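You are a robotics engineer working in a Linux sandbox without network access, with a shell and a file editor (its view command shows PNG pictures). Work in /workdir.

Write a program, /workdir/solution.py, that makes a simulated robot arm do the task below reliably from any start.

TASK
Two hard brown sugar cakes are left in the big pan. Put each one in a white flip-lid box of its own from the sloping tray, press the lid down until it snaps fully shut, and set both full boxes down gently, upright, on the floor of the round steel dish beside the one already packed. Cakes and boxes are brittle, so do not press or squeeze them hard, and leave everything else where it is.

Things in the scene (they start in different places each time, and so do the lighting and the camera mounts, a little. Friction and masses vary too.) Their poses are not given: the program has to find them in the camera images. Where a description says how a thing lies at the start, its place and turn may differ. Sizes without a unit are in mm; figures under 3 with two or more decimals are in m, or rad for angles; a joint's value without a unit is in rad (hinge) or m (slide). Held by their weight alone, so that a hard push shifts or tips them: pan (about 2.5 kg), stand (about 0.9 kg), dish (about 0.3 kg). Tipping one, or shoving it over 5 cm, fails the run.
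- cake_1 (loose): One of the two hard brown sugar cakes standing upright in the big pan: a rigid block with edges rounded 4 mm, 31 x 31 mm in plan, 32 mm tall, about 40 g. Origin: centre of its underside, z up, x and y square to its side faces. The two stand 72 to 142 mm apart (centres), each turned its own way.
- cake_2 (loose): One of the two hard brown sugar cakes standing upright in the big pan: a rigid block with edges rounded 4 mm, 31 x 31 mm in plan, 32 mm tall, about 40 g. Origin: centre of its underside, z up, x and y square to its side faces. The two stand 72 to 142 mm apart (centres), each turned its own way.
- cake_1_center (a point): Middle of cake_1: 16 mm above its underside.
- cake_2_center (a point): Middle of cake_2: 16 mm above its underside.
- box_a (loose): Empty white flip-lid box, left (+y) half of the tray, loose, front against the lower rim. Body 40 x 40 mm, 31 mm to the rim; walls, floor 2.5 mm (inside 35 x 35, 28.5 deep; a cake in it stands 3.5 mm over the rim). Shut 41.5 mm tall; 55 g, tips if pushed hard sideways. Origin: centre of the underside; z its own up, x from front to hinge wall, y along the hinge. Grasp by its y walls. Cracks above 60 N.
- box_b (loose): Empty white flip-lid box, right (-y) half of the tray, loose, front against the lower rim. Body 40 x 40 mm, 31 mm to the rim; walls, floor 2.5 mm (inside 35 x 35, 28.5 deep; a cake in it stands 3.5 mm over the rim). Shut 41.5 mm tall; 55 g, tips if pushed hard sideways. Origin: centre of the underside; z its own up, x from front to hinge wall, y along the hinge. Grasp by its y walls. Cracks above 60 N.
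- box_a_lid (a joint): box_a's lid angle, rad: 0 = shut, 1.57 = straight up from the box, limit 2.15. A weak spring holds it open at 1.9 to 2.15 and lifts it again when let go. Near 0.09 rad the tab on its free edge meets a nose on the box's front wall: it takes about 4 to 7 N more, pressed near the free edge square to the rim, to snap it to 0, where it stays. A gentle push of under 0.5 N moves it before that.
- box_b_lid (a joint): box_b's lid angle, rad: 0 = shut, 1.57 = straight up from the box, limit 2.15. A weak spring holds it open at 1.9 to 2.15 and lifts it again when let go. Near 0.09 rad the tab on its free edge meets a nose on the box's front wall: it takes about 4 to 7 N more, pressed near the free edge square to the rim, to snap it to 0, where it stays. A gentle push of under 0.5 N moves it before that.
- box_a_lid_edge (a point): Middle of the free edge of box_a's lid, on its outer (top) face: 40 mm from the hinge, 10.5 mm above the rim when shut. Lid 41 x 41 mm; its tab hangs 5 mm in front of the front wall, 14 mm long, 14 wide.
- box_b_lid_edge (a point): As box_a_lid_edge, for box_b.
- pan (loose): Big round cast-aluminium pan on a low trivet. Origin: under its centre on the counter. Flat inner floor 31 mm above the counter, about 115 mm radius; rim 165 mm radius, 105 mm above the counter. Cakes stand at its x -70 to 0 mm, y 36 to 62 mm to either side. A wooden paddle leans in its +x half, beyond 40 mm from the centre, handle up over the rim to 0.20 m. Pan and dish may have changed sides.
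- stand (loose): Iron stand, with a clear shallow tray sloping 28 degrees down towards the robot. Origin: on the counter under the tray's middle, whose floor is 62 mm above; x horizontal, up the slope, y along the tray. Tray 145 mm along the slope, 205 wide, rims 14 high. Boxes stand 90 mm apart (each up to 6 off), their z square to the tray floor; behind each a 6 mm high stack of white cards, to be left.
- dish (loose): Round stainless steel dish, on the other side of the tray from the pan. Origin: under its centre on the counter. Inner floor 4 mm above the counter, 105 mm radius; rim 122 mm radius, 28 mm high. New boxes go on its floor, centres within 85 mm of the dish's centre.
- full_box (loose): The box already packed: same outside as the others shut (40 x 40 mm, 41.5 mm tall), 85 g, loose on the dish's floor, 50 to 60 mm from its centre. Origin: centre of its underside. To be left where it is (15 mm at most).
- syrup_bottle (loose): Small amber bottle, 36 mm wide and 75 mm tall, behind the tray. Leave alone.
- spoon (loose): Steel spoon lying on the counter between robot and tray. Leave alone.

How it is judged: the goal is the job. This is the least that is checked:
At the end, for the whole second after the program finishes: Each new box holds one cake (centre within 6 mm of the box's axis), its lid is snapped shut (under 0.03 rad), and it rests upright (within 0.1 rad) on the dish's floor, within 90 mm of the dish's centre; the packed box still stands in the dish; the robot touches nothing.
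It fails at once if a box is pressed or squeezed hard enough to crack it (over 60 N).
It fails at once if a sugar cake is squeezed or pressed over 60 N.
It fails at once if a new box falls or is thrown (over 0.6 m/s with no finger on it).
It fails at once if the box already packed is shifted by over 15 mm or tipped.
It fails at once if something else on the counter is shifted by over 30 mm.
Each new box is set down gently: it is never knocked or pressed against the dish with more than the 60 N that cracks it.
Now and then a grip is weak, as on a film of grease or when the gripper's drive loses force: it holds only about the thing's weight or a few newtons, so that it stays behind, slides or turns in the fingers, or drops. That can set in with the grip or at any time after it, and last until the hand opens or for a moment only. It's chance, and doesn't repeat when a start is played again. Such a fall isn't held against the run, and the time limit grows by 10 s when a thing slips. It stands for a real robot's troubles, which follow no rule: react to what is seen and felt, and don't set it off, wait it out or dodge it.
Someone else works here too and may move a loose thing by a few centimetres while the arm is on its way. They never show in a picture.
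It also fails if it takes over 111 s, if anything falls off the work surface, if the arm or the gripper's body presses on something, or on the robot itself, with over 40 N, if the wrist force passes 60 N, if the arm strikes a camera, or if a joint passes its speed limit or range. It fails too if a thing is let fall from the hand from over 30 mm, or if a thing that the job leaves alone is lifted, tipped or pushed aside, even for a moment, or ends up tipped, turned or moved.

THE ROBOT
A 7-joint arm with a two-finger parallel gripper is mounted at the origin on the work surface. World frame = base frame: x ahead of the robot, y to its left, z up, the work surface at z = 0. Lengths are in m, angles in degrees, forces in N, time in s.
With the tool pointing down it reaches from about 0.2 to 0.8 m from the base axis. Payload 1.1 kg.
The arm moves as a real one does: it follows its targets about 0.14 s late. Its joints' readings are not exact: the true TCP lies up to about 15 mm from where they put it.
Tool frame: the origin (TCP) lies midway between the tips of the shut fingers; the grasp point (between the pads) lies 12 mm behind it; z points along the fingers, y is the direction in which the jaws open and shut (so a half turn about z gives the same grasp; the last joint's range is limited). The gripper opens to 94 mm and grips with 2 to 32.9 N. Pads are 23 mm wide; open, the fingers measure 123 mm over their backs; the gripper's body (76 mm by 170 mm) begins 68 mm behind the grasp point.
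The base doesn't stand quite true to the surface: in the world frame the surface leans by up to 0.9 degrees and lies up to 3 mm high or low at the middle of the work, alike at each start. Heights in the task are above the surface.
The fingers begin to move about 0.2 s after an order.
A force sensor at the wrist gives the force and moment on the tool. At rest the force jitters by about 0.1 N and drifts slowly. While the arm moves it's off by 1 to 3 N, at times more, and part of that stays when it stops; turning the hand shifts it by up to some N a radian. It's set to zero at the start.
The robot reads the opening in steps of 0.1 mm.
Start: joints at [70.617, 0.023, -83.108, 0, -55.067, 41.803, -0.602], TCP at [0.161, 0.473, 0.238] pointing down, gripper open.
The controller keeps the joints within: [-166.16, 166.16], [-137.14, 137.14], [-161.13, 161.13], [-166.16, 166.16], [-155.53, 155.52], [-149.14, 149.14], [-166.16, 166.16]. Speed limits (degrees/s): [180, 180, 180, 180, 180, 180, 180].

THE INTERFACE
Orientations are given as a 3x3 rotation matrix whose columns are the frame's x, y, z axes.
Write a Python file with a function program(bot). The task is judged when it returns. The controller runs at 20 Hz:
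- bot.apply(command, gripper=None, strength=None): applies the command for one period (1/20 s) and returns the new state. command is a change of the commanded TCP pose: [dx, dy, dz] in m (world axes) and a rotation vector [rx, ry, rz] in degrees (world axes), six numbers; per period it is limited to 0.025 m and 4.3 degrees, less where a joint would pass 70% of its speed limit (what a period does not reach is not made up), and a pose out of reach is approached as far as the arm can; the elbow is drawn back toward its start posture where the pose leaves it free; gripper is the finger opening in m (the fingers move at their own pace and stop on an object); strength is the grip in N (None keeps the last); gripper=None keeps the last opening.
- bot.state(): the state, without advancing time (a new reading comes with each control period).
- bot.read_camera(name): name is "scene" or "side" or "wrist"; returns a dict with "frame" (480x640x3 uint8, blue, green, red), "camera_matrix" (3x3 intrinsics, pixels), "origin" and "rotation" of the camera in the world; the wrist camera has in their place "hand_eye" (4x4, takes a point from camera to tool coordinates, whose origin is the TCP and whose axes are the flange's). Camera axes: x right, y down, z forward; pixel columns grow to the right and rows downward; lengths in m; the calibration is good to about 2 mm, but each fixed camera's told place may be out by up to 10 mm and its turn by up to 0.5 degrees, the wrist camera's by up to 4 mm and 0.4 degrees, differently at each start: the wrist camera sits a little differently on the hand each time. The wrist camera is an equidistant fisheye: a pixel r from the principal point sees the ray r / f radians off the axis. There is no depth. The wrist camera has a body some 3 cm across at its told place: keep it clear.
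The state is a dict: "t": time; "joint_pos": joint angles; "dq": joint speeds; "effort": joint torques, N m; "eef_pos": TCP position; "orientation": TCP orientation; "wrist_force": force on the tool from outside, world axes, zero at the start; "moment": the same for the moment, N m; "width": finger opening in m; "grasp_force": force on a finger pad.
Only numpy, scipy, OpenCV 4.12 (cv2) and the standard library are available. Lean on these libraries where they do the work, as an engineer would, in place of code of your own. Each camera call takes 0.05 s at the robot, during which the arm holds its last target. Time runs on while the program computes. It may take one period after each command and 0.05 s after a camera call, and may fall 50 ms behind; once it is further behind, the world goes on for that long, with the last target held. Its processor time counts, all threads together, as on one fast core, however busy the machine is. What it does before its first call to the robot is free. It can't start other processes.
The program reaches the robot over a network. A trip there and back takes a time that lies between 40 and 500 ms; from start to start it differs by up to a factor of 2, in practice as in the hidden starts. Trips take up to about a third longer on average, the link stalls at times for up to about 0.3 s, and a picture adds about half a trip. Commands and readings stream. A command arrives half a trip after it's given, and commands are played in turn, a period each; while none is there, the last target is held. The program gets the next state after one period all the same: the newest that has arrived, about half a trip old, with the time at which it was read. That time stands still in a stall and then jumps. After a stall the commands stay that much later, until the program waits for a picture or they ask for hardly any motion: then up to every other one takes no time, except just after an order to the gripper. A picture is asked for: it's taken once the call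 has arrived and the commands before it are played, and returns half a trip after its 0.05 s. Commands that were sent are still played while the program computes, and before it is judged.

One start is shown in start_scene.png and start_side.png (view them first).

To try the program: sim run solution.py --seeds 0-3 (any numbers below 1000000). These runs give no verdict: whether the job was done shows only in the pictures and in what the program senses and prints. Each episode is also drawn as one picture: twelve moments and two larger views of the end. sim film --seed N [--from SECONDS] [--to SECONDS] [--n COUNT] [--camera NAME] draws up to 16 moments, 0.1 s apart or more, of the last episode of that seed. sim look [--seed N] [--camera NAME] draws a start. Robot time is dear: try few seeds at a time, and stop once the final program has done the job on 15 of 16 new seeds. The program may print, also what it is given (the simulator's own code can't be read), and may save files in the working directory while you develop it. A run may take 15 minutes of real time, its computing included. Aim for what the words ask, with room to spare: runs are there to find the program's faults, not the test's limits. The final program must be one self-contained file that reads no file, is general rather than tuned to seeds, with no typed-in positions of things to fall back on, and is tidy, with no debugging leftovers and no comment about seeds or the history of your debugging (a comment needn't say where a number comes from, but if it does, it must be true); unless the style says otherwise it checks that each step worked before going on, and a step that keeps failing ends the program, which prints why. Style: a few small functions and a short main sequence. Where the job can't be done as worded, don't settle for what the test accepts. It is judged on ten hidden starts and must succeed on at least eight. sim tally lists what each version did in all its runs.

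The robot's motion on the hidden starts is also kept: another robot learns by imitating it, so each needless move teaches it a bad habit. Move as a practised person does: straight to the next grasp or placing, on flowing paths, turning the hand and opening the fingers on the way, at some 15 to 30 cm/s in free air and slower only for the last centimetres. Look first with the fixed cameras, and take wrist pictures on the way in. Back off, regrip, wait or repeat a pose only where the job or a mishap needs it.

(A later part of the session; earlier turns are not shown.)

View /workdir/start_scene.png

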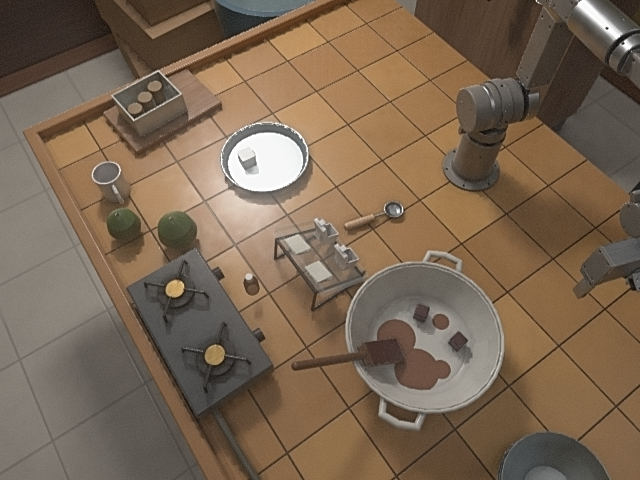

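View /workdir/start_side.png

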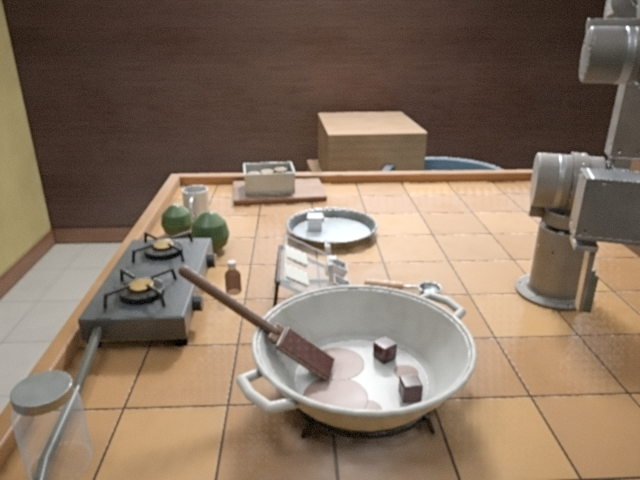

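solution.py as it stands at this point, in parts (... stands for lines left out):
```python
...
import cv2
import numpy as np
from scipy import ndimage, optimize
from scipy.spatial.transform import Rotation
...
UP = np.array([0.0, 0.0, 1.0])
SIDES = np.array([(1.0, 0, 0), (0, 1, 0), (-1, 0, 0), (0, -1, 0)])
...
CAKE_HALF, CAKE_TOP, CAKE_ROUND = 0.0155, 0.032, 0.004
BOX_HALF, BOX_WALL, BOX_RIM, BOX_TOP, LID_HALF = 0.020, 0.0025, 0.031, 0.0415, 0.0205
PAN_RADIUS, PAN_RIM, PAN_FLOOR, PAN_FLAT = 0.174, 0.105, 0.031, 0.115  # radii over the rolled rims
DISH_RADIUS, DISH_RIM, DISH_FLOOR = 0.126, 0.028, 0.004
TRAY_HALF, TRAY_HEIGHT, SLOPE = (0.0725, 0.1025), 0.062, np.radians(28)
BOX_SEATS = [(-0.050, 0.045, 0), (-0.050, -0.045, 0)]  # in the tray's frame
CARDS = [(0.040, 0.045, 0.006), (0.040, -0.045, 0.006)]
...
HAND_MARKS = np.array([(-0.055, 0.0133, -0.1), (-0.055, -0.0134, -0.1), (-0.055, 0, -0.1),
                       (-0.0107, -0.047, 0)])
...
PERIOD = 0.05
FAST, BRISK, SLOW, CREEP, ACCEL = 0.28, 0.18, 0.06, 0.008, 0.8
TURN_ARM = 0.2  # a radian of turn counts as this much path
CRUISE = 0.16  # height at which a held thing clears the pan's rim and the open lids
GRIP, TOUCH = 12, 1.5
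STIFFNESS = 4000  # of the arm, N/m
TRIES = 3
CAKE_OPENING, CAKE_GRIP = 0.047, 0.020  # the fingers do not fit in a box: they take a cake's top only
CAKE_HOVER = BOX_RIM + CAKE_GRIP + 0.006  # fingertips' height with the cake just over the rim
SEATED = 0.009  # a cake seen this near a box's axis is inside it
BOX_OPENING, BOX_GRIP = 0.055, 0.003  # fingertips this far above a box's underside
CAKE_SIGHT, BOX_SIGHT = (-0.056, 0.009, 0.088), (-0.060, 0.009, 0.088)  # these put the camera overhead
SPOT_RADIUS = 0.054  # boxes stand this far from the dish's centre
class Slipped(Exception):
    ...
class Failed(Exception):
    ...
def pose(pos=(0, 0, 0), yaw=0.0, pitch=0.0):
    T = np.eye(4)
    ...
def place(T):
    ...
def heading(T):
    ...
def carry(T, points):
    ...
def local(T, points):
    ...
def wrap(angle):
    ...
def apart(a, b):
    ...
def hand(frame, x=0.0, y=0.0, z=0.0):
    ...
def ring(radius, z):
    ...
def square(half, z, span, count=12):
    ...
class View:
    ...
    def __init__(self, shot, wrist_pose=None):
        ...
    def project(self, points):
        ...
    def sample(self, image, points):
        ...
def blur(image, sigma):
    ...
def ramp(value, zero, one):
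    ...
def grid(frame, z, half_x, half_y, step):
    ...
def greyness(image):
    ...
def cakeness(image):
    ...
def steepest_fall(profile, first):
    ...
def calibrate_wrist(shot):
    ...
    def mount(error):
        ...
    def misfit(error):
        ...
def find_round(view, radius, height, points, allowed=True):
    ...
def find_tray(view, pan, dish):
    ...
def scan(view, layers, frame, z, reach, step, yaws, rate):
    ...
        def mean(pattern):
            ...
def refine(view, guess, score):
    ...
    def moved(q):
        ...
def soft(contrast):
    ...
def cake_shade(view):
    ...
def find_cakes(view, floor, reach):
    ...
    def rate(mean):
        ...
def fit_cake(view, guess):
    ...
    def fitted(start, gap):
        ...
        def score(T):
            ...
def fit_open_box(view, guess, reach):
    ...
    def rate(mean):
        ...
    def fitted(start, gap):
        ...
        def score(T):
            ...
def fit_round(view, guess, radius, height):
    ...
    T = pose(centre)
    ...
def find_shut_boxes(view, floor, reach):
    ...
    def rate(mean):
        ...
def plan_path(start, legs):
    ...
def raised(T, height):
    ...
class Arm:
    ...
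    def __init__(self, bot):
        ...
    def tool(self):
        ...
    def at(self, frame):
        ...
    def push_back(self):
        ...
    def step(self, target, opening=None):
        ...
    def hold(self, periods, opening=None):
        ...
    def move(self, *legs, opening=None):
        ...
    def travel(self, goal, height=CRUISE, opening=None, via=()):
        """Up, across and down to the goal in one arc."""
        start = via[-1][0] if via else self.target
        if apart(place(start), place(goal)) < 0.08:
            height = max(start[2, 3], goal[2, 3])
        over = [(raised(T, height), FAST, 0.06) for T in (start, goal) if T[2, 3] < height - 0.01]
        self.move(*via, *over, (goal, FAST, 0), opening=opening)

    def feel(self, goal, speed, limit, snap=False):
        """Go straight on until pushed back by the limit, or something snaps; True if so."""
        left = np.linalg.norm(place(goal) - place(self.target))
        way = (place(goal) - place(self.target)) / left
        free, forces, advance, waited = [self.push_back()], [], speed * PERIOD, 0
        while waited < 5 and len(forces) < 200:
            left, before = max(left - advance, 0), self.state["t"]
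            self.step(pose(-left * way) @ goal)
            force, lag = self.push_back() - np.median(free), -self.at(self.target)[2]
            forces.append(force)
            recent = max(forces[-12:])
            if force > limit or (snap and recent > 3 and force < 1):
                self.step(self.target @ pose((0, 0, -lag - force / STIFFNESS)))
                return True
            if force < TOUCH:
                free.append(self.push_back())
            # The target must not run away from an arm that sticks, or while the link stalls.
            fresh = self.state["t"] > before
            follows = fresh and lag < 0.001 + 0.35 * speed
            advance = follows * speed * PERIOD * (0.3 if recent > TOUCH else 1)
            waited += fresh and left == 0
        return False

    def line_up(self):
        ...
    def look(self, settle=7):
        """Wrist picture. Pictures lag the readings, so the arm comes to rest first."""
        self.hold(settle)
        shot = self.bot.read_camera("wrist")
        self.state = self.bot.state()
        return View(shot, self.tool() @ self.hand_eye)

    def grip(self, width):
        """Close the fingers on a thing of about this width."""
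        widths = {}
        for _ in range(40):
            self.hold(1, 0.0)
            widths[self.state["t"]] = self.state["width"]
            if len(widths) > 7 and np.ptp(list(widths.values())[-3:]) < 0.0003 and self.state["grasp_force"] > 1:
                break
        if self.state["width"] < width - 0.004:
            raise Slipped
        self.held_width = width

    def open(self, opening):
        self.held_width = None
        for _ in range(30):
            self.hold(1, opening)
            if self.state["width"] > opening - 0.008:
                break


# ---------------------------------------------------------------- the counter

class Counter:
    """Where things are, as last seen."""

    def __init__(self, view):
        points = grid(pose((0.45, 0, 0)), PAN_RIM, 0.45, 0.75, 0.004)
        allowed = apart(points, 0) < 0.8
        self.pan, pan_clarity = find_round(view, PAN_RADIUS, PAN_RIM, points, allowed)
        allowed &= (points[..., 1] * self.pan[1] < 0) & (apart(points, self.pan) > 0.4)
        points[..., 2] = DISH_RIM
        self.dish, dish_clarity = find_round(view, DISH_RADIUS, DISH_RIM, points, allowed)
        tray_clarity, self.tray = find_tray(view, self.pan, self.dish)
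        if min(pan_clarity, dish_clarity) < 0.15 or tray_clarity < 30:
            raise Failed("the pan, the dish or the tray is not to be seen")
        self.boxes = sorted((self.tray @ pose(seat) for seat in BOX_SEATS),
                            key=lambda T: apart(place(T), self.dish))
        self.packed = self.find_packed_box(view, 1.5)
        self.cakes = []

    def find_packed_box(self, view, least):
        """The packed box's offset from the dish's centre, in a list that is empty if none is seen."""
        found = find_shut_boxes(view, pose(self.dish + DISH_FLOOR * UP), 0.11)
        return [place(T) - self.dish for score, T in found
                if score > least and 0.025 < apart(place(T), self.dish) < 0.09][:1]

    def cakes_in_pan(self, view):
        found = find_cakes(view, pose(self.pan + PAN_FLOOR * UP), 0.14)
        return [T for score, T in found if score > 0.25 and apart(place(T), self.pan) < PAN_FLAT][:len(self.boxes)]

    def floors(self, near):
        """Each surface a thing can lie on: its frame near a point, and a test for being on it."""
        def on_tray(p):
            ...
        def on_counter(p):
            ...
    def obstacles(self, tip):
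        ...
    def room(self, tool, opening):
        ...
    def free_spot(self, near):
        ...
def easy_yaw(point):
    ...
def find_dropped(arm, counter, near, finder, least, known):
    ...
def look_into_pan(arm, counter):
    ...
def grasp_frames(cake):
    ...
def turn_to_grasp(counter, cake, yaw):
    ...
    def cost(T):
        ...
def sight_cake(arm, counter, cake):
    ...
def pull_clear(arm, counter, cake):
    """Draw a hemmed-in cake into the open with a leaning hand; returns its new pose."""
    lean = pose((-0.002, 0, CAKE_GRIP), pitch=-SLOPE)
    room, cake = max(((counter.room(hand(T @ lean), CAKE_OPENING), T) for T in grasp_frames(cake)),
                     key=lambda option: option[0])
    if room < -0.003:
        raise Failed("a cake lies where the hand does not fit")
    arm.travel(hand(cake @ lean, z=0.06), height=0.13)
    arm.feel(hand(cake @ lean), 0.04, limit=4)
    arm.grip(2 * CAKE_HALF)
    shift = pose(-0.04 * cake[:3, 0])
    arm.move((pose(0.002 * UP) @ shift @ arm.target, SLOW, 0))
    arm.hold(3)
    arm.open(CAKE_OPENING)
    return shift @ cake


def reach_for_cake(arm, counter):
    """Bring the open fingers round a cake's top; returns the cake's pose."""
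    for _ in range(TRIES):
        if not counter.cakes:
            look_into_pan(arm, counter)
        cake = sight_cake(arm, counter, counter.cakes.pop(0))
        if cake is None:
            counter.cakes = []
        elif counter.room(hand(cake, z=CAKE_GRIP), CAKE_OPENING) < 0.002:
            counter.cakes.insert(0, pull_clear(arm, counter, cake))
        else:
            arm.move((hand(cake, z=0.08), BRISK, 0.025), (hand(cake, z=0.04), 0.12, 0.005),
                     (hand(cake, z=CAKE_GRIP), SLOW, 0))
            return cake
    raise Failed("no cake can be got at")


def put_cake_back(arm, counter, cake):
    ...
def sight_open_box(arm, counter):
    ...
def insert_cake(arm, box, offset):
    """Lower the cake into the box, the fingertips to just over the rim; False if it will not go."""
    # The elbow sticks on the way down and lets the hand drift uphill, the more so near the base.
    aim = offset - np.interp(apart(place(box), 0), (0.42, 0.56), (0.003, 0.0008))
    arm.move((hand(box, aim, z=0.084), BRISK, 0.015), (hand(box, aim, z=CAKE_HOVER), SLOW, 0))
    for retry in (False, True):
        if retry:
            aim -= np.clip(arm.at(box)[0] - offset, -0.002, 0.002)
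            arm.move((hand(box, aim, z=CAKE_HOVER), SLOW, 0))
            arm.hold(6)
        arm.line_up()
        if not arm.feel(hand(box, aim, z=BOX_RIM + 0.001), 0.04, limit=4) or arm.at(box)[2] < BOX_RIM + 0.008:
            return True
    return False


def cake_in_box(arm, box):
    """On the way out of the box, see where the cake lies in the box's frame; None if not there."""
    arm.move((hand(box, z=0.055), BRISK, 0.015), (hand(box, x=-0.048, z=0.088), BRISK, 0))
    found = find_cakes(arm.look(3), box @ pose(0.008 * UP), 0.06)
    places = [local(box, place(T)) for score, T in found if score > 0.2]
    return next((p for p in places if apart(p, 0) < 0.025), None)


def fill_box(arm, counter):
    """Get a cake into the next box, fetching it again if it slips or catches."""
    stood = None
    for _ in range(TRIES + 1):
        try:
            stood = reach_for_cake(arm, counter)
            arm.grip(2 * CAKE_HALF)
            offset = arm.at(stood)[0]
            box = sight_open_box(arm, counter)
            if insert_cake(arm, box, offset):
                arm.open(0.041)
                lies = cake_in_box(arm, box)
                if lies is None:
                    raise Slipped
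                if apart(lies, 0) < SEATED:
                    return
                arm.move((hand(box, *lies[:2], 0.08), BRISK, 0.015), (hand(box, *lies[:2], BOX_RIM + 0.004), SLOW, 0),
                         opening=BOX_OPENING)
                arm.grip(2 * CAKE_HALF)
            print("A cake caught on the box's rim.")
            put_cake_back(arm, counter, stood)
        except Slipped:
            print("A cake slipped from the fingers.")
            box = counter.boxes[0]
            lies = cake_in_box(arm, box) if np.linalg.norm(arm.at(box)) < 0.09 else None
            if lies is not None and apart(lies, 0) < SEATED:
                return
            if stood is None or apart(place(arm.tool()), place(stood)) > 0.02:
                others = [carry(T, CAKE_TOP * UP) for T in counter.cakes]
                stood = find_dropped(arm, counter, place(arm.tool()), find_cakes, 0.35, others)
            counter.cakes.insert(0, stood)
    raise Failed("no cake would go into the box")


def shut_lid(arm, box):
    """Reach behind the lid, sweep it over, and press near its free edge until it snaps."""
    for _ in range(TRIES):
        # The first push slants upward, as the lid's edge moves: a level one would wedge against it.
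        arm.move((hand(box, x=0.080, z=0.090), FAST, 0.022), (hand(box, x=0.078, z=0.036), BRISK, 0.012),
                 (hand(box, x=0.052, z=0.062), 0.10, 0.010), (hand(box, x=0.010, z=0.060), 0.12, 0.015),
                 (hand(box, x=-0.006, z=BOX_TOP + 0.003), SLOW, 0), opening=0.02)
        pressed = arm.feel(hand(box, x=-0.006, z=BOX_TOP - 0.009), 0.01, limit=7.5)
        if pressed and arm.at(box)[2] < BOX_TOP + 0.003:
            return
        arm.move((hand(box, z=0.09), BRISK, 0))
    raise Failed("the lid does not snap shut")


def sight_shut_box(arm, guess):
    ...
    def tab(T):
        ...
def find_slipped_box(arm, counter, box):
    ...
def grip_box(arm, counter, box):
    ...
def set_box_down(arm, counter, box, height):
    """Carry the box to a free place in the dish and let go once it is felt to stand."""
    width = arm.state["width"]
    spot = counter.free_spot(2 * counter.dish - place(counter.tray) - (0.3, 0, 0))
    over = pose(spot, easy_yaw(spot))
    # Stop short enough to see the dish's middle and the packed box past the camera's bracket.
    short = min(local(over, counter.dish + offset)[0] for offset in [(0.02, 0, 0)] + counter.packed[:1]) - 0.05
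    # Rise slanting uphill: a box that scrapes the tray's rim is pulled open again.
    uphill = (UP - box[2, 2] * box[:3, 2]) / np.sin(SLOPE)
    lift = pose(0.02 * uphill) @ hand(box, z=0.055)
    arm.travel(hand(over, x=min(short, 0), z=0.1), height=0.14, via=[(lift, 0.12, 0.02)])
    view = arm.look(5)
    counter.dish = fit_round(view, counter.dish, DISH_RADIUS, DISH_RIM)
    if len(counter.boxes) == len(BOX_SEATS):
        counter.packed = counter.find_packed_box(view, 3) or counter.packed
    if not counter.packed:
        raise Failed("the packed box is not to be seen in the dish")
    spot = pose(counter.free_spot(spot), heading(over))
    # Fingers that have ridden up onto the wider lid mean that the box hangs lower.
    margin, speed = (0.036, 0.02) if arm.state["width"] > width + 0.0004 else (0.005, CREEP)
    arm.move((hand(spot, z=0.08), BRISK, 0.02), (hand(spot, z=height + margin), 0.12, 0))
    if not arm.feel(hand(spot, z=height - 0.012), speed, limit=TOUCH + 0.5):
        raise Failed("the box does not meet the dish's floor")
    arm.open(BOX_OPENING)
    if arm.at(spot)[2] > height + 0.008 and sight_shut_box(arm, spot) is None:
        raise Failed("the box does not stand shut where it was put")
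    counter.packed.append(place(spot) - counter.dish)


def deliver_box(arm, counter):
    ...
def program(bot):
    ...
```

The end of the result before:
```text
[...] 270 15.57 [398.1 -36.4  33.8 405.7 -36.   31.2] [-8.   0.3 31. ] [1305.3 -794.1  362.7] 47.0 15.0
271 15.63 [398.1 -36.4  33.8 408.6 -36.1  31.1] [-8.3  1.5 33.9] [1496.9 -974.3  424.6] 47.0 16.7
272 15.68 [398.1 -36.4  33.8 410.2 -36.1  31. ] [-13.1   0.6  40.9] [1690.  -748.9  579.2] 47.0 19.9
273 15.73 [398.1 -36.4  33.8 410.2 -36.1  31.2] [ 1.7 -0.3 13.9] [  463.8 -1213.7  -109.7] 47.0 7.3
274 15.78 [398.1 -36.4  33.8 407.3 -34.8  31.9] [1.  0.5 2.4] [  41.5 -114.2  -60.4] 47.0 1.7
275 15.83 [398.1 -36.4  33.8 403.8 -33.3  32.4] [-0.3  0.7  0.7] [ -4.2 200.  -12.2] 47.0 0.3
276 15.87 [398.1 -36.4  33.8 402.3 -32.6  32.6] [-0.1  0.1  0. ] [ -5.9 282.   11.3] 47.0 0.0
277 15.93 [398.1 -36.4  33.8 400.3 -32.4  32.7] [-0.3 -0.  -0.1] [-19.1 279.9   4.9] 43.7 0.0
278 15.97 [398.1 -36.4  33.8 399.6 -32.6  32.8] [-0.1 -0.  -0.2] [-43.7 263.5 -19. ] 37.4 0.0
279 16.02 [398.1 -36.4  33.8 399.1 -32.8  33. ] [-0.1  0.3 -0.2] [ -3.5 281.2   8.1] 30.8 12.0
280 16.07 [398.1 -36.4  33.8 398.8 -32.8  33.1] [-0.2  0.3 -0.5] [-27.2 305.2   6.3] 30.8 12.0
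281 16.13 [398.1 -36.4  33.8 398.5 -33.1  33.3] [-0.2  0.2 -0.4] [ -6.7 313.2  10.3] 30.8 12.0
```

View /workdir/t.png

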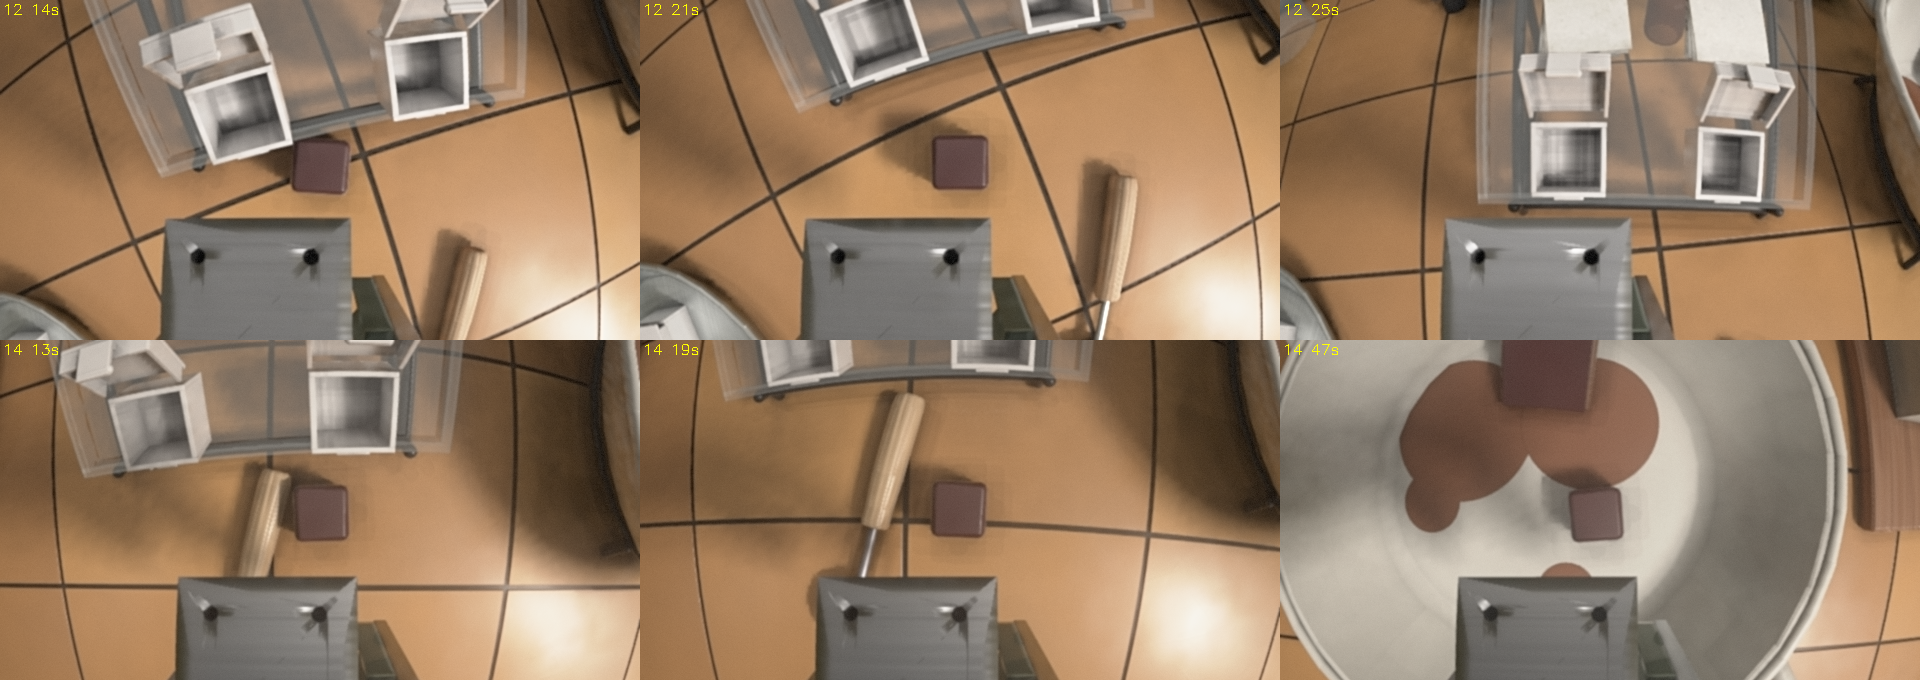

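```bash
cd /workdir; python3 - <<'E'
s=open('act.py').read()
def sub(a,b,new):
    global s
    i=s.index(a);j=s.index(b,i) if b else len(s); s=s[:i]+new+s[j:]
def rep(a,b):
    global s
    assert a in s,a; s=s.replace(a,b)
rep('''limit, snap=False):
        """Go straight on until pushed back by the limit, or something snaps; True if so."""''','''limit, periods=1, snap=False):
        """Go straight on until pushed back by the limit for some periods, or a snap; True if so."""''')
rep("if force > limit or (snap","if min(forces[-periods:]) > limit or (snap")
rep("lag < 0.001 + 0.35 * speed","lag < 0.0003 + 0.43 * speed")
sub("    def grip(self","    def open",'''    def grip(self, width):
        """Close the fingers on a thing of about this width, anew if the grip feels feeble."""
        opening = self.state["width"]
        for attempt in range(TRIES):
            if attempt:
                self.open(width + 0.014)
            widths = {}
            for _ in range(40):
                self.hold(1, 0.0)
                widths[self.state["t"]] = self.state["width"]
                last = list(widths.values())[-3:]
                if len(widths) > 7 and np.ptp(last) < 0.0003 and last[-1] < opening - 0.002:
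                    break
            if self.state["width"] < width - 0.004:
                raise Slipped
            if self.state["grasp_force"] > GRIP / 2:
                break
        self.held_width = width

''')
sub("    arm.move((hand(box, aim, z=0.084)","def cake_in_box",'''    for _ in range(2):
        arm.move((hand(box, aim, z=0.084), BRISK, 0.015), (hand(box, aim, z=CAKE_HOVER), SLOW, 0))
        arm.line_up()
        caught = arm.feel(hand(box, aim, z=BOX_RIM + 0.001), 0.04, limit=4, periods=3)
        x, _, z = arm.at(box)
        if not caught or z < BOX_RIM + 0.004:
            return True
        aim -= np.clip(x - offset, -0.002, 0.002)
    return False


''')
rep("pose((-0.002, 0, CAKE_GRIP), pitch=-SLOPE)","pose((0, 0, CAKE_GRIP + 0.006), pitch=-SLOPE)")
rep('''    arm.feel(hand(cake @ lean), 0.04, limit=4)
''','''    arm.move((hand(cake @ lean, z=0.01), SLOW, 0))
    arm.feel(hand(cake @ lean), CREEP, limit=2)
''')
rep('''            arm.move((hand(cake, z=0.08), BRISK, 0.025), (hand(cake, z=0.04), 0.12, 0.005),
                     (hand(cake, z=CAKE_GRIP), SLOW, 0))
''','''            stray = apart(place(cake), counter.pan) > PAN_FLAT  # there may be something beside it
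            arm.move((hand(cake, z=0.08), BRISK, 0.025), (hand(cake, z=0.04), 0.12, 0.005),
                     (hand(cake, z=CAKE_TOP if stray else CAKE_GRIP), SLOW, 0))
            if stray:
                arm.feel(hand(cake, z=CAKE_GRIP), CREEP, limit=2)
''')
rep("range(TRIES + 1)","range(2 * TRIES)")
sub("    def find_packed_box","    def cakes_in_pan",'''    def boxes_in_dish(self, view, least):
        """Offsets from the dish's centre of the shut boxes seen in it, clearest first."""
        found = find_shut_boxes(view, pose(self.dish + DISH_FLOOR * UP), 0.11)
        return [place(T) - self.dish for score, T in found if score > least and apart(place(T), self.dish) < 0.09]

    def update_dish(self, view):
        """Measure the dish and its boxes from close by; a hidden box keeps its last place."""
        self.dish = fit_round(view, self.dish, DISH_RADIUS, DISH_RIM)
        seen = self.boxes_in_dish(view, 3.2)
        if len(self.boxes) == len(BOX_SEATS):
            self.packed = seen[:1] or self.packed
        else:
            self.packed = [next((new for new in seen if apart(new, old) < 0.045), old) for old in self.packed]
        if not self.packed:
            raise Failed("the packed box is not to be seen in the dish")

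''')
rep("self.find_packed_box(view, 1.5)","self.boxes_in_dish(view, 1.5)[:1]")
sub("    view = arm.look(5)","    spot = pose(counter.free_spot(spot)","    counter.update_dish(arm.look(5))\n")
rep("limit=TOUCH + 0.5","limit=2")
rep("0.01, limit=7.5)","0.01, limit=7.5, snap=True)")
rep("    spot = counter.free_spot(2 * counter.dish - place(counter.tray) - (0.3, 0, 0))\n","    # The side away from the tray is filled first, so that the next box need not pass over it.\n    spot = counter.free_spot(2 * counter.dish - place(counter.tray) - (0.3, 0, 0))\n")
open('act.py','w').write(s)
E
cat see.py act.py > solution.py; grep -n "snap" solution.py; sed -n 1,48p solution.py; sed -n '/^# -* cakes/,$p' solution.py; awk 'length>120' solution.py
```

```text
1:"""Pack two sugar cakes into flip-lid boxes, snap the lids and stand the boxes in the dish."""
442:    def feel(self, goal, speed, limit, periods=1, snap=False):
443:        """Go straight on until pushed back by the limit for some periods, or a snap; True if so."""
453:            if min(forces[-periods:]) > limit or (snap and recent > 3 and force < 1):
776:    """Reach behind the lid, sweep it over, and press near its free edge until it snaps."""
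782:        pressed = arm.feel(hand(box, x=-0.006, z=BOX_TOP - 0.009), 0.01, limit=7.5, snap=True)
786:    raise Failed("the lid does not snap shut")
"""Pack two sugar cakes into flip-lid boxes, snap the lids and stand the boxes in the dish."""
import cv2
import numpy as np
from scipy import ndimage, optimize
from scipy.spatial.transform import Rotation

cv2.setNumThreads(1)

UP = np.array([0.0, 0.0, 1.0])
SIDES = np.array([(1.0, 0, 0), (0, 1, 0), (-1, 0, 0), (0, -1, 0)])

# Sizes of the things, in m.
CAKE_HALF, CAKE_TOP, CAKE_ROUND = 0.0155, 0.032, 0.004
BOX_HALF, BOX_WALL, BOX_RIM, BOX_TOP, LID_HALF = 0.020, 0.0025, 0.031, 0.0415, 0.0205
PAN_RADIUS, PAN_RIM, PAN_FLOOR, PAN_FLAT = 0.174, 0.105, 0.031, 0.115  # radii over the rolled rims
DISH_RADIUS, DISH_RIM, DISH_FLOOR = 0.126, 0.028, 0.004
TRAY_HALF, TRAY_HEIGHT, SLOPE = (0.0725, 0.1025), 0.062, np.radians(28)
BOX_SEATS = [(-0.050, 0.045, 0), (-0.050, -0.045, 0)]  # in the tray's frame
CARDS = [(0.040, 0.045, 0.006), (0.040, -0.045, 0.006)]

# Parts of the hand that the wrist camera sees, in the tool frame: the left end, right end
# and middle of the bracket's front edge, and the tip corner of the open right pad.
HAND_MARKS = np.array([(-0.055, 0.0133, -0.1), (-0.055, -0.0134, -0.1), (-0.055, 0, -0.1),
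                       (-0.0107, -0.047, 0)])

# Motion: speeds in m/s, heights and openings in m, force in N.
PERIOD = 0.05
FAST, BRISK, SLOW, CREEP, ACCEL = 0.28, 0.18, 0.06, 0.008, 0.8
TURN_ARM = 0.2  # a radian of turn counts as this much path
CRUISE = 0.16  # height at which a held thing clears the pan's rim and the open lids
GRIP, TOUCH = 12, 1.5
STIFFNESS = 4000  # of the arm, N/m
TRIES = 3
CAKE_OPENING, CAKE_GRIP = 0.047, 0.020  # the fingers do not fit in a box: they take a cake's top only
CAKE_HOVER = BOX_RIM + CAKE_GRIP + 0.006  # fingertips' height with the cake just over the rim
SEATED = 0.009  # a cake seen this near a box's axis is inside it
BOX_OPENING, BOX_GRIP = 0.055, 0.003  # fingertips this far above a box's underside
CAKE_SIGHT, BOX_SIGHT = (-0.056, 0.009, 0.088), (-0.060, 0.009, 0.088)  # these put the camera overhead
SPOT_RADIUS = 0.054  # boxes stand this far from the dish's centre


class Slipped(Exception):
    """The thing in the hand has left the fingers."""


class Failed(Exception):
    """A step that cannot be made to work."""

# ---------------------------------------------------------------- cakes

def look_into_pan(arm, counter):
    arm.travel(hand(pose(counter.pan, easy_yaw(counter.pan)), x=-0.09, z=CRUISE), opening=CAKE_OPENING)
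    view = arm.look(4)
    counter.pan = fit_round(view, counter.pan, PAN_RADIUS, PAN_RIM)
    counter.cakes = counter.cakes_in_pan(view)
    if not counter.cakes:
        raise Failed("no cake is to be seen in the pan")


def grasp_frames(cake):
    """The cake's frame turned by quarters, as far as the wrist can follow."""
    frames = [cake @ pose(yaw=k * np.pi / 2) for k in range(4)]
    return [T for T in frames if abs(wrap(heading(T) - easy_yaw(place(T)))) < 2.1]


def turn_to_grasp(counter, cake, yaw):
    """The cake's frame that leaves the hand room, with the least turning from a yaw."""
    def cost(T):
        room = [counter.room(tool, CAKE_OPENING) for tool in (hand(T, z=CAKE_GRIP), hand(T, *CAKE_SIGHT))]
        return abs(wrap(heading(T) - yaw)) - 400 * np.minimum(room, 0.005).sum()

    return min(grasp_frames(cake), key=cost)


def sight_cake(arm, counter, cake):
    """Bring the wrist camera over the cake and measure it."""
    cake = turn_to_grasp(counter, cake, easy_yaw(place(cake)))
    for _ in range(TRIES):
        arm.travel(hand(cake, *CAKE_SIGHT), opening=CAKE_OPENING)
        view = arm.look()
        seen = [T for score, T in find_cakes(view, cake, 0.1) if score > 0.2]
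        if not seen:
            return None
        expected, cake = cake, fit_cake(view, min(seen, key=lambda T: apart(place(T), place(cake))))[1]
        counter.cakes = [T for T in counter.cakes if apart(place(T), place(cake)) > 0.025]
        cake = turn_to_grasp(counter, cake, heading(expected))
        if apart(place(cake), place(expected)) < 0.018 and abs(wrap(heading(cake) - heading(expected))) < 0.6:
            break
    return cake


def pull_clear(arm, counter, cake):
    """Draw a hemmed-in cake into the open with a leaning hand; returns its new pose."""
    lean = pose((0, 0, CAKE_GRIP + 0.006), pitch=-SLOPE)
    room, cake = max(((counter.room(hand(T @ lean), CAKE_OPENING), T) for T in grasp_frames(cake)),
                     key=lambda option: option[0])
    if room < -0.003:
        raise Failed("a cake lies where the hand does not fit")
    arm.travel(hand(cake @ lean, z=0.06), height=0.13)
    arm.move((hand(cake @ lean, z=0.01), SLOW, 0))
    arm.feel(hand(cake @ lean), CREEP, limit=2)
    arm.grip(2 * CAKE_HALF)
    shift = pose(-0.04 * cake[:3, 0])
    arm.move((pose(0.002 * UP) @ shift @ arm.target, SLOW, 0))
    arm.hold(3)
    arm.open(CAKE_OPENING)
    return shift @ cake


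def reach_for_cake(arm, counter):
    """Bring the open fingers round a cake's top; returns the cake's pose."""
    for _ in range(TRIES):
        if not counter.cakes:
            look_into_pan(arm, counter)
        cake = sight_cake(arm, counter, counter.cakes.pop(0))
        if cake is None:
            counter.cakes = []
        elif counter.room(hand(cake, z=CAKE_GRIP), CAKE_OPENING) < 0.002:
            counter.cakes.insert(0, pull_clear(arm, counter, cake))
        else:
            stray = apart(place(cake), counter.pan) > PAN_FLAT  # there may be something beside it
            arm.move((hand(cake, z=0.08), BRISK, 0.025), (hand(cake, z=0.04), 0.12, 0.005),
                     (hand(cake, z=CAKE_TOP if stray else CAKE_GRIP), SLOW, 0))
            if stray:
                arm.feel(hand(cake, z=CAKE_GRIP), CREEP, limit=2)
            return cake
    raise Failed("no cake can be got at")


def put_cake_back(arm, counter, cake):
    """Stand a cake that sits askew in the fingers where it was, to be gripped afresh."""
    arm.travel(hand(cake, z=CAKE_GRIP + 0.02), via=[(arm.target @ pose((0, 0, -0.03)), BRISK, 0.015)])
    arm.feel(hand(cake, z=0.006), 0.02, limit=2.5)
    arm.open(CAKE_OPENING)
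    counter.cakes.insert(0, cake)


# ---------------------------------------------------------------- boxes

def sight_open_box(arm, counter):
    """Bring the wrist camera over the next box and measure it."""
    for _ in range(TRIES):
        expected = counter.boxes[0]
        arm.travel(hand(expected, *BOX_SIGHT))
        clarity, box = fit_open_box(arm.look(), expected, 0.04)
        if clarity < 1.2:
            continue
        shift = local(expected, place(box))
        along_rim = shift[1] - np.clip(shift[1], -0.012, 0.012)  # the box's own move, not the tray's
        correction = box @ pose((0, -along_rim, 0)) @ np.linalg.inv(expected)
        counter.tray = correction @ counter.tray
        counter.boxes = [box] + [correction @ other for other in counter.boxes[1:]]
        if np.abs(shift[:2] - (0.006, 0)).max() < 0.018:
            return box
    raise Failed("the empty box is not to be made out")


def insert_cake(arm, box, offset):
    """Lower the cake into the box, the fingertips to just over the rim; False if it will not go."""
    # The elbow sticks on the way down and lets the hand drift uphill, the more so near the base.
    aim = offset - np.interp(apart(place(box), 0), (0.42, 0.56), (0.003, 0.0008))
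    for _ in range(2):
        arm.move((hand(box, aim, z=0.084), BRISK, 0.015), (hand(box, aim, z=CAKE_HOVER), SLOW, 0))
        arm.line_up()
        caught = arm.feel(hand(box, aim, z=BOX_RIM + 0.001), 0.04, limit=4, periods=3)
        x, _, z = arm.at(box)
        if not caught or z < BOX_RIM + 0.004:
            return True
        aim -= np.clip(x - offset, -0.002, 0.002)
    return False


def cake_in_box(arm, box):
    """On the way out of the box, see where the cake lies in the box's frame; None if not there."""
    arm.move((hand(box, z=0.055), BRISK, 0.015), (hand(box, x=-0.048, z=0.088), BRISK, 0))
    found = find_cakes(arm.look(3), box @ pose(0.008 * UP), 0.06)
    places = [local(box, place(T)) for score, T in found if score > 0.2]
    return next((p for p in places if apart(p, 0) < 0.025), None)


def fill_box(arm, counter):
    """Get a cake into the next box, fetching it again if it slips or catches."""
    stood = None
    for _ in range(2 * TRIES):
        try:
            stood = reach_for_cake(arm, counter)
            arm.grip(2 * CAKE_HALF)
            offset = arm.at(stood)[0]
            box = sight_open_box(arm, counter)
            if insert_cake(arm, box, offset):
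                arm.open(0.041)
                lies = cake_in_box(arm, box)
                if lies is None:
                    raise Slipped
                if apart(lies, 0) < SEATED:
                    return
                arm.move((hand(box, *lies[:2], 0.08), BRISK, 0.015), (hand(box, *lies[:2], BOX_RIM + 0.004), SLOW, 0),
                         opening=BOX_OPENING)
                arm.grip(2 * CAKE_HALF)
            print("A cake caught on the box's rim.")
            put_cake_back(arm, counter, stood)
        except Slipped:
            print("A cake slipped from the fingers.")
            box = counter.boxes[0]
            lies = cake_in_box(arm, box) if np.linalg.norm(arm.at(box)) < 0.09 else None
            if lies is not None and apart(lies, 0) < SEATED:
                return
            if stood is None or apart(place(arm.tool()), place(stood)) > 0.02:
                others = [carry(T, CAKE_TOP * UP) for T in counter.cakes]
                stood = find_dropped(arm, counter, place(arm.tool()), find_cakes, 0.35, others)
            counter.cakes.insert(0, stood)
    raise Failed("no cake would go into the box")


def shut_lid(arm, box):
    """Reach behind the lid, sweep it over, and press near its free edge until it snaps."""
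    for _ in range(TRIES):
        # The first push slants upward, as the lid's edge moves: a level one would wedge against it.
        arm.move((hand(box, x=0.080, z=0.090), FAST, 0.022), (hand(box, x=0.078, z=0.036), BRISK, 0.012),
                 (hand(box, x=0.052, z=0.062), 0.10, 0.010), (hand(box, x=0.010, z=0.060), 0.12, 0.015),
                 (hand(box, x=-0.006, z=BOX_TOP + 0.003), SLOW, 0), opening=0.02)
        pressed = arm.feel(hand(box, x=-0.006, z=BOX_TOP - 0.009), 0.01, limit=7.5, snap=True)
        if pressed and arm.at(box)[2] < BOX_TOP + 0.003:
            return
        arm.move((hand(box, z=0.09), BRISK, 0))
    raise Failed("the lid does not snap shut")


def sight_shut_box(arm, guess):
    """Measure a shut box from above; its tab tells its front, and that it is upright."""
    arm.travel(hand(guess, x=-0.066, y=0.009, z=0.11), opening=BOX_OPENING)
    view = arm.look()
    found = [T for score, T in find_shut_boxes(view, guess, 0.08) if score > 3 and apart(place(T), place(guess)) < 0.04]
    if not found:
        return None

    def tab(T):
        points = np.array([[(-0.0235, y + dy, 0.036) for dy in (-0.003, 0, 0.003)] for y in (0, -0.013, 0.013)])
        middle, *beside = view.sample(view.image[..., 0], carry(T, points)).mean(1)
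        return middle - max(beside)

    box = max((found[0] @ pose(yaw=k * np.pi / 2) for k in range(4)), key=tab)
    if tab(box) < 8:
        raise Failed("a box fell over, and this program cannot right it")
    return box if abs(wrap(heading(box) - heading(guess))) < np.pi / 2 else box @ pose(yaw=np.pi)


def find_slipped_box(arm, counter, box):
    """Look for the box where it was gripped, then where it may have fallen, and go over it."""
    near = place(arm.tool())
    found = sight_shut_box(arm, box) if apart(near, place(box)) < 0.08 else None
    if found is None:
        known = [counter.dish + offset + BOX_TOP * UP for offset in counter.packed]
        known += [carry(counter.tray, card) for card in CARDS]
        known += [carry(T, (x, 0, 0.04)) for T in counter.boxes[1:] for x in (0, 0.035)]
        guess = find_dropped(arm, counter, near, find_shut_boxes, 3, known)
        quarters = np.round(wrap(easy_yaw(near) - heading(guess)) / (np.pi / 2))
        found = sight_shut_box(arm, guess @ pose(yaw=quarters * np.pi / 2))
    if found is None:
        raise Failed("a box fell and is not to be seen")
    arm.move((hand(found, z=0.08), BRISK, 0.02), (hand(found, z=0.055), BRISK, 0))
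    return found


def grip_box(arm, counter, box):
    """Grip low, so that the pads hold the body and not the wider lid; returns the tips' height."""
    height = BOX_GRIP if counter.room(hand(box, z=BOX_GRIP), BOX_OPENING) > 0.003 else BOX_GRIP + 0.014
    arm.move((hand(box, z=BOX_TOP + 0.007), SLOW, 0), opening=BOX_OPENING)
    arm.open(BOX_OPENING)
    arm.move((hand(box, z=height), 0.1, 0))
    arm.hold(2)
    arm.grip(2 * BOX_HALF)
    return height


def set_box_down(arm, counter, box, height):
    """Carry the box to a free place in the dish and let go once it is felt to stand."""
    width = arm.state["width"]
    # The side away from the tray is filled first, so that the next box need not pass over it.
    spot = counter.free_spot(2 * counter.dish - place(counter.tray) - (0.3, 0, 0))
    over = pose(spot, easy_yaw(spot))
    # Stop short enough to see the dish's middle and the packed box past the camera's bracket.
    short = min(local(over, counter.dish + offset)[0] for offset in [(0.02, 0, 0)] + counter.packed[:1]) - 0.05
    # Rise slanting uphill: a box that scrapes the tray's rim is pulled open again.
    uphill = (UP - box[2, 2] * box[:3, 2]) / np.sin(SLOPE)
    lift = pose(0.02 * uphill) @ hand(box, z=0.055)
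    arm.travel(hand(over, x=min(short, 0), z=0.1), height=0.14, via=[(lift, 0.12, 0.02)])
    counter.update_dish(arm.look(5))
    spot = pose(counter.free_spot(spot), heading(over))
    # Fingers that have ridden up onto the wider lid mean that the box hangs lower.
    margin, speed = (0.036, 0.02) if arm.state["width"] > width + 0.0004 else (0.005, CREEP)
    arm.move((hand(spot, z=0.08), BRISK, 0.02), (hand(spot, z=height + margin), 0.12, 0))
    if not arm.feel(hand(spot, z=height - 0.012), speed, limit=2):
        raise Failed("the box does not meet the dish's floor")
    arm.open(BOX_OPENING)
    if arm.at(spot)[2] > height + 0.008 and sight_shut_box(arm, spot) is None:
        raise Failed("the box does not stand shut where it was put")
    counter.packed.append(place(spot) - counter.dish)


def deliver_box(arm, counter):
    box = counter.boxes[0]
    for _ in range(TRIES):
        try:
            return set_box_down(arm, counter, box, grip_box(arm, counter, box))
        except Slipped:
            print("A box slipped from the fingers.")
            box = counter.boxes[0] = find_slipped_box(arm, counter, box)
    raise Failed("the box keeps slipping")


def program(bot):
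    try:
        counter, arm = Counter(View(bot.read_camera("scene"))), Arm(bot)
        while counter.boxes:
            fill_box(arm, counter)
            shut_lid(arm, counter.boxes[0])
            deliver_box(arm, counter)
            counter.boxes.pop(0)
        arm.move((raised(arm.target, 0.1), BRISK, 0))
    except Failed as reason:
        print("Stopped:", reason)
```

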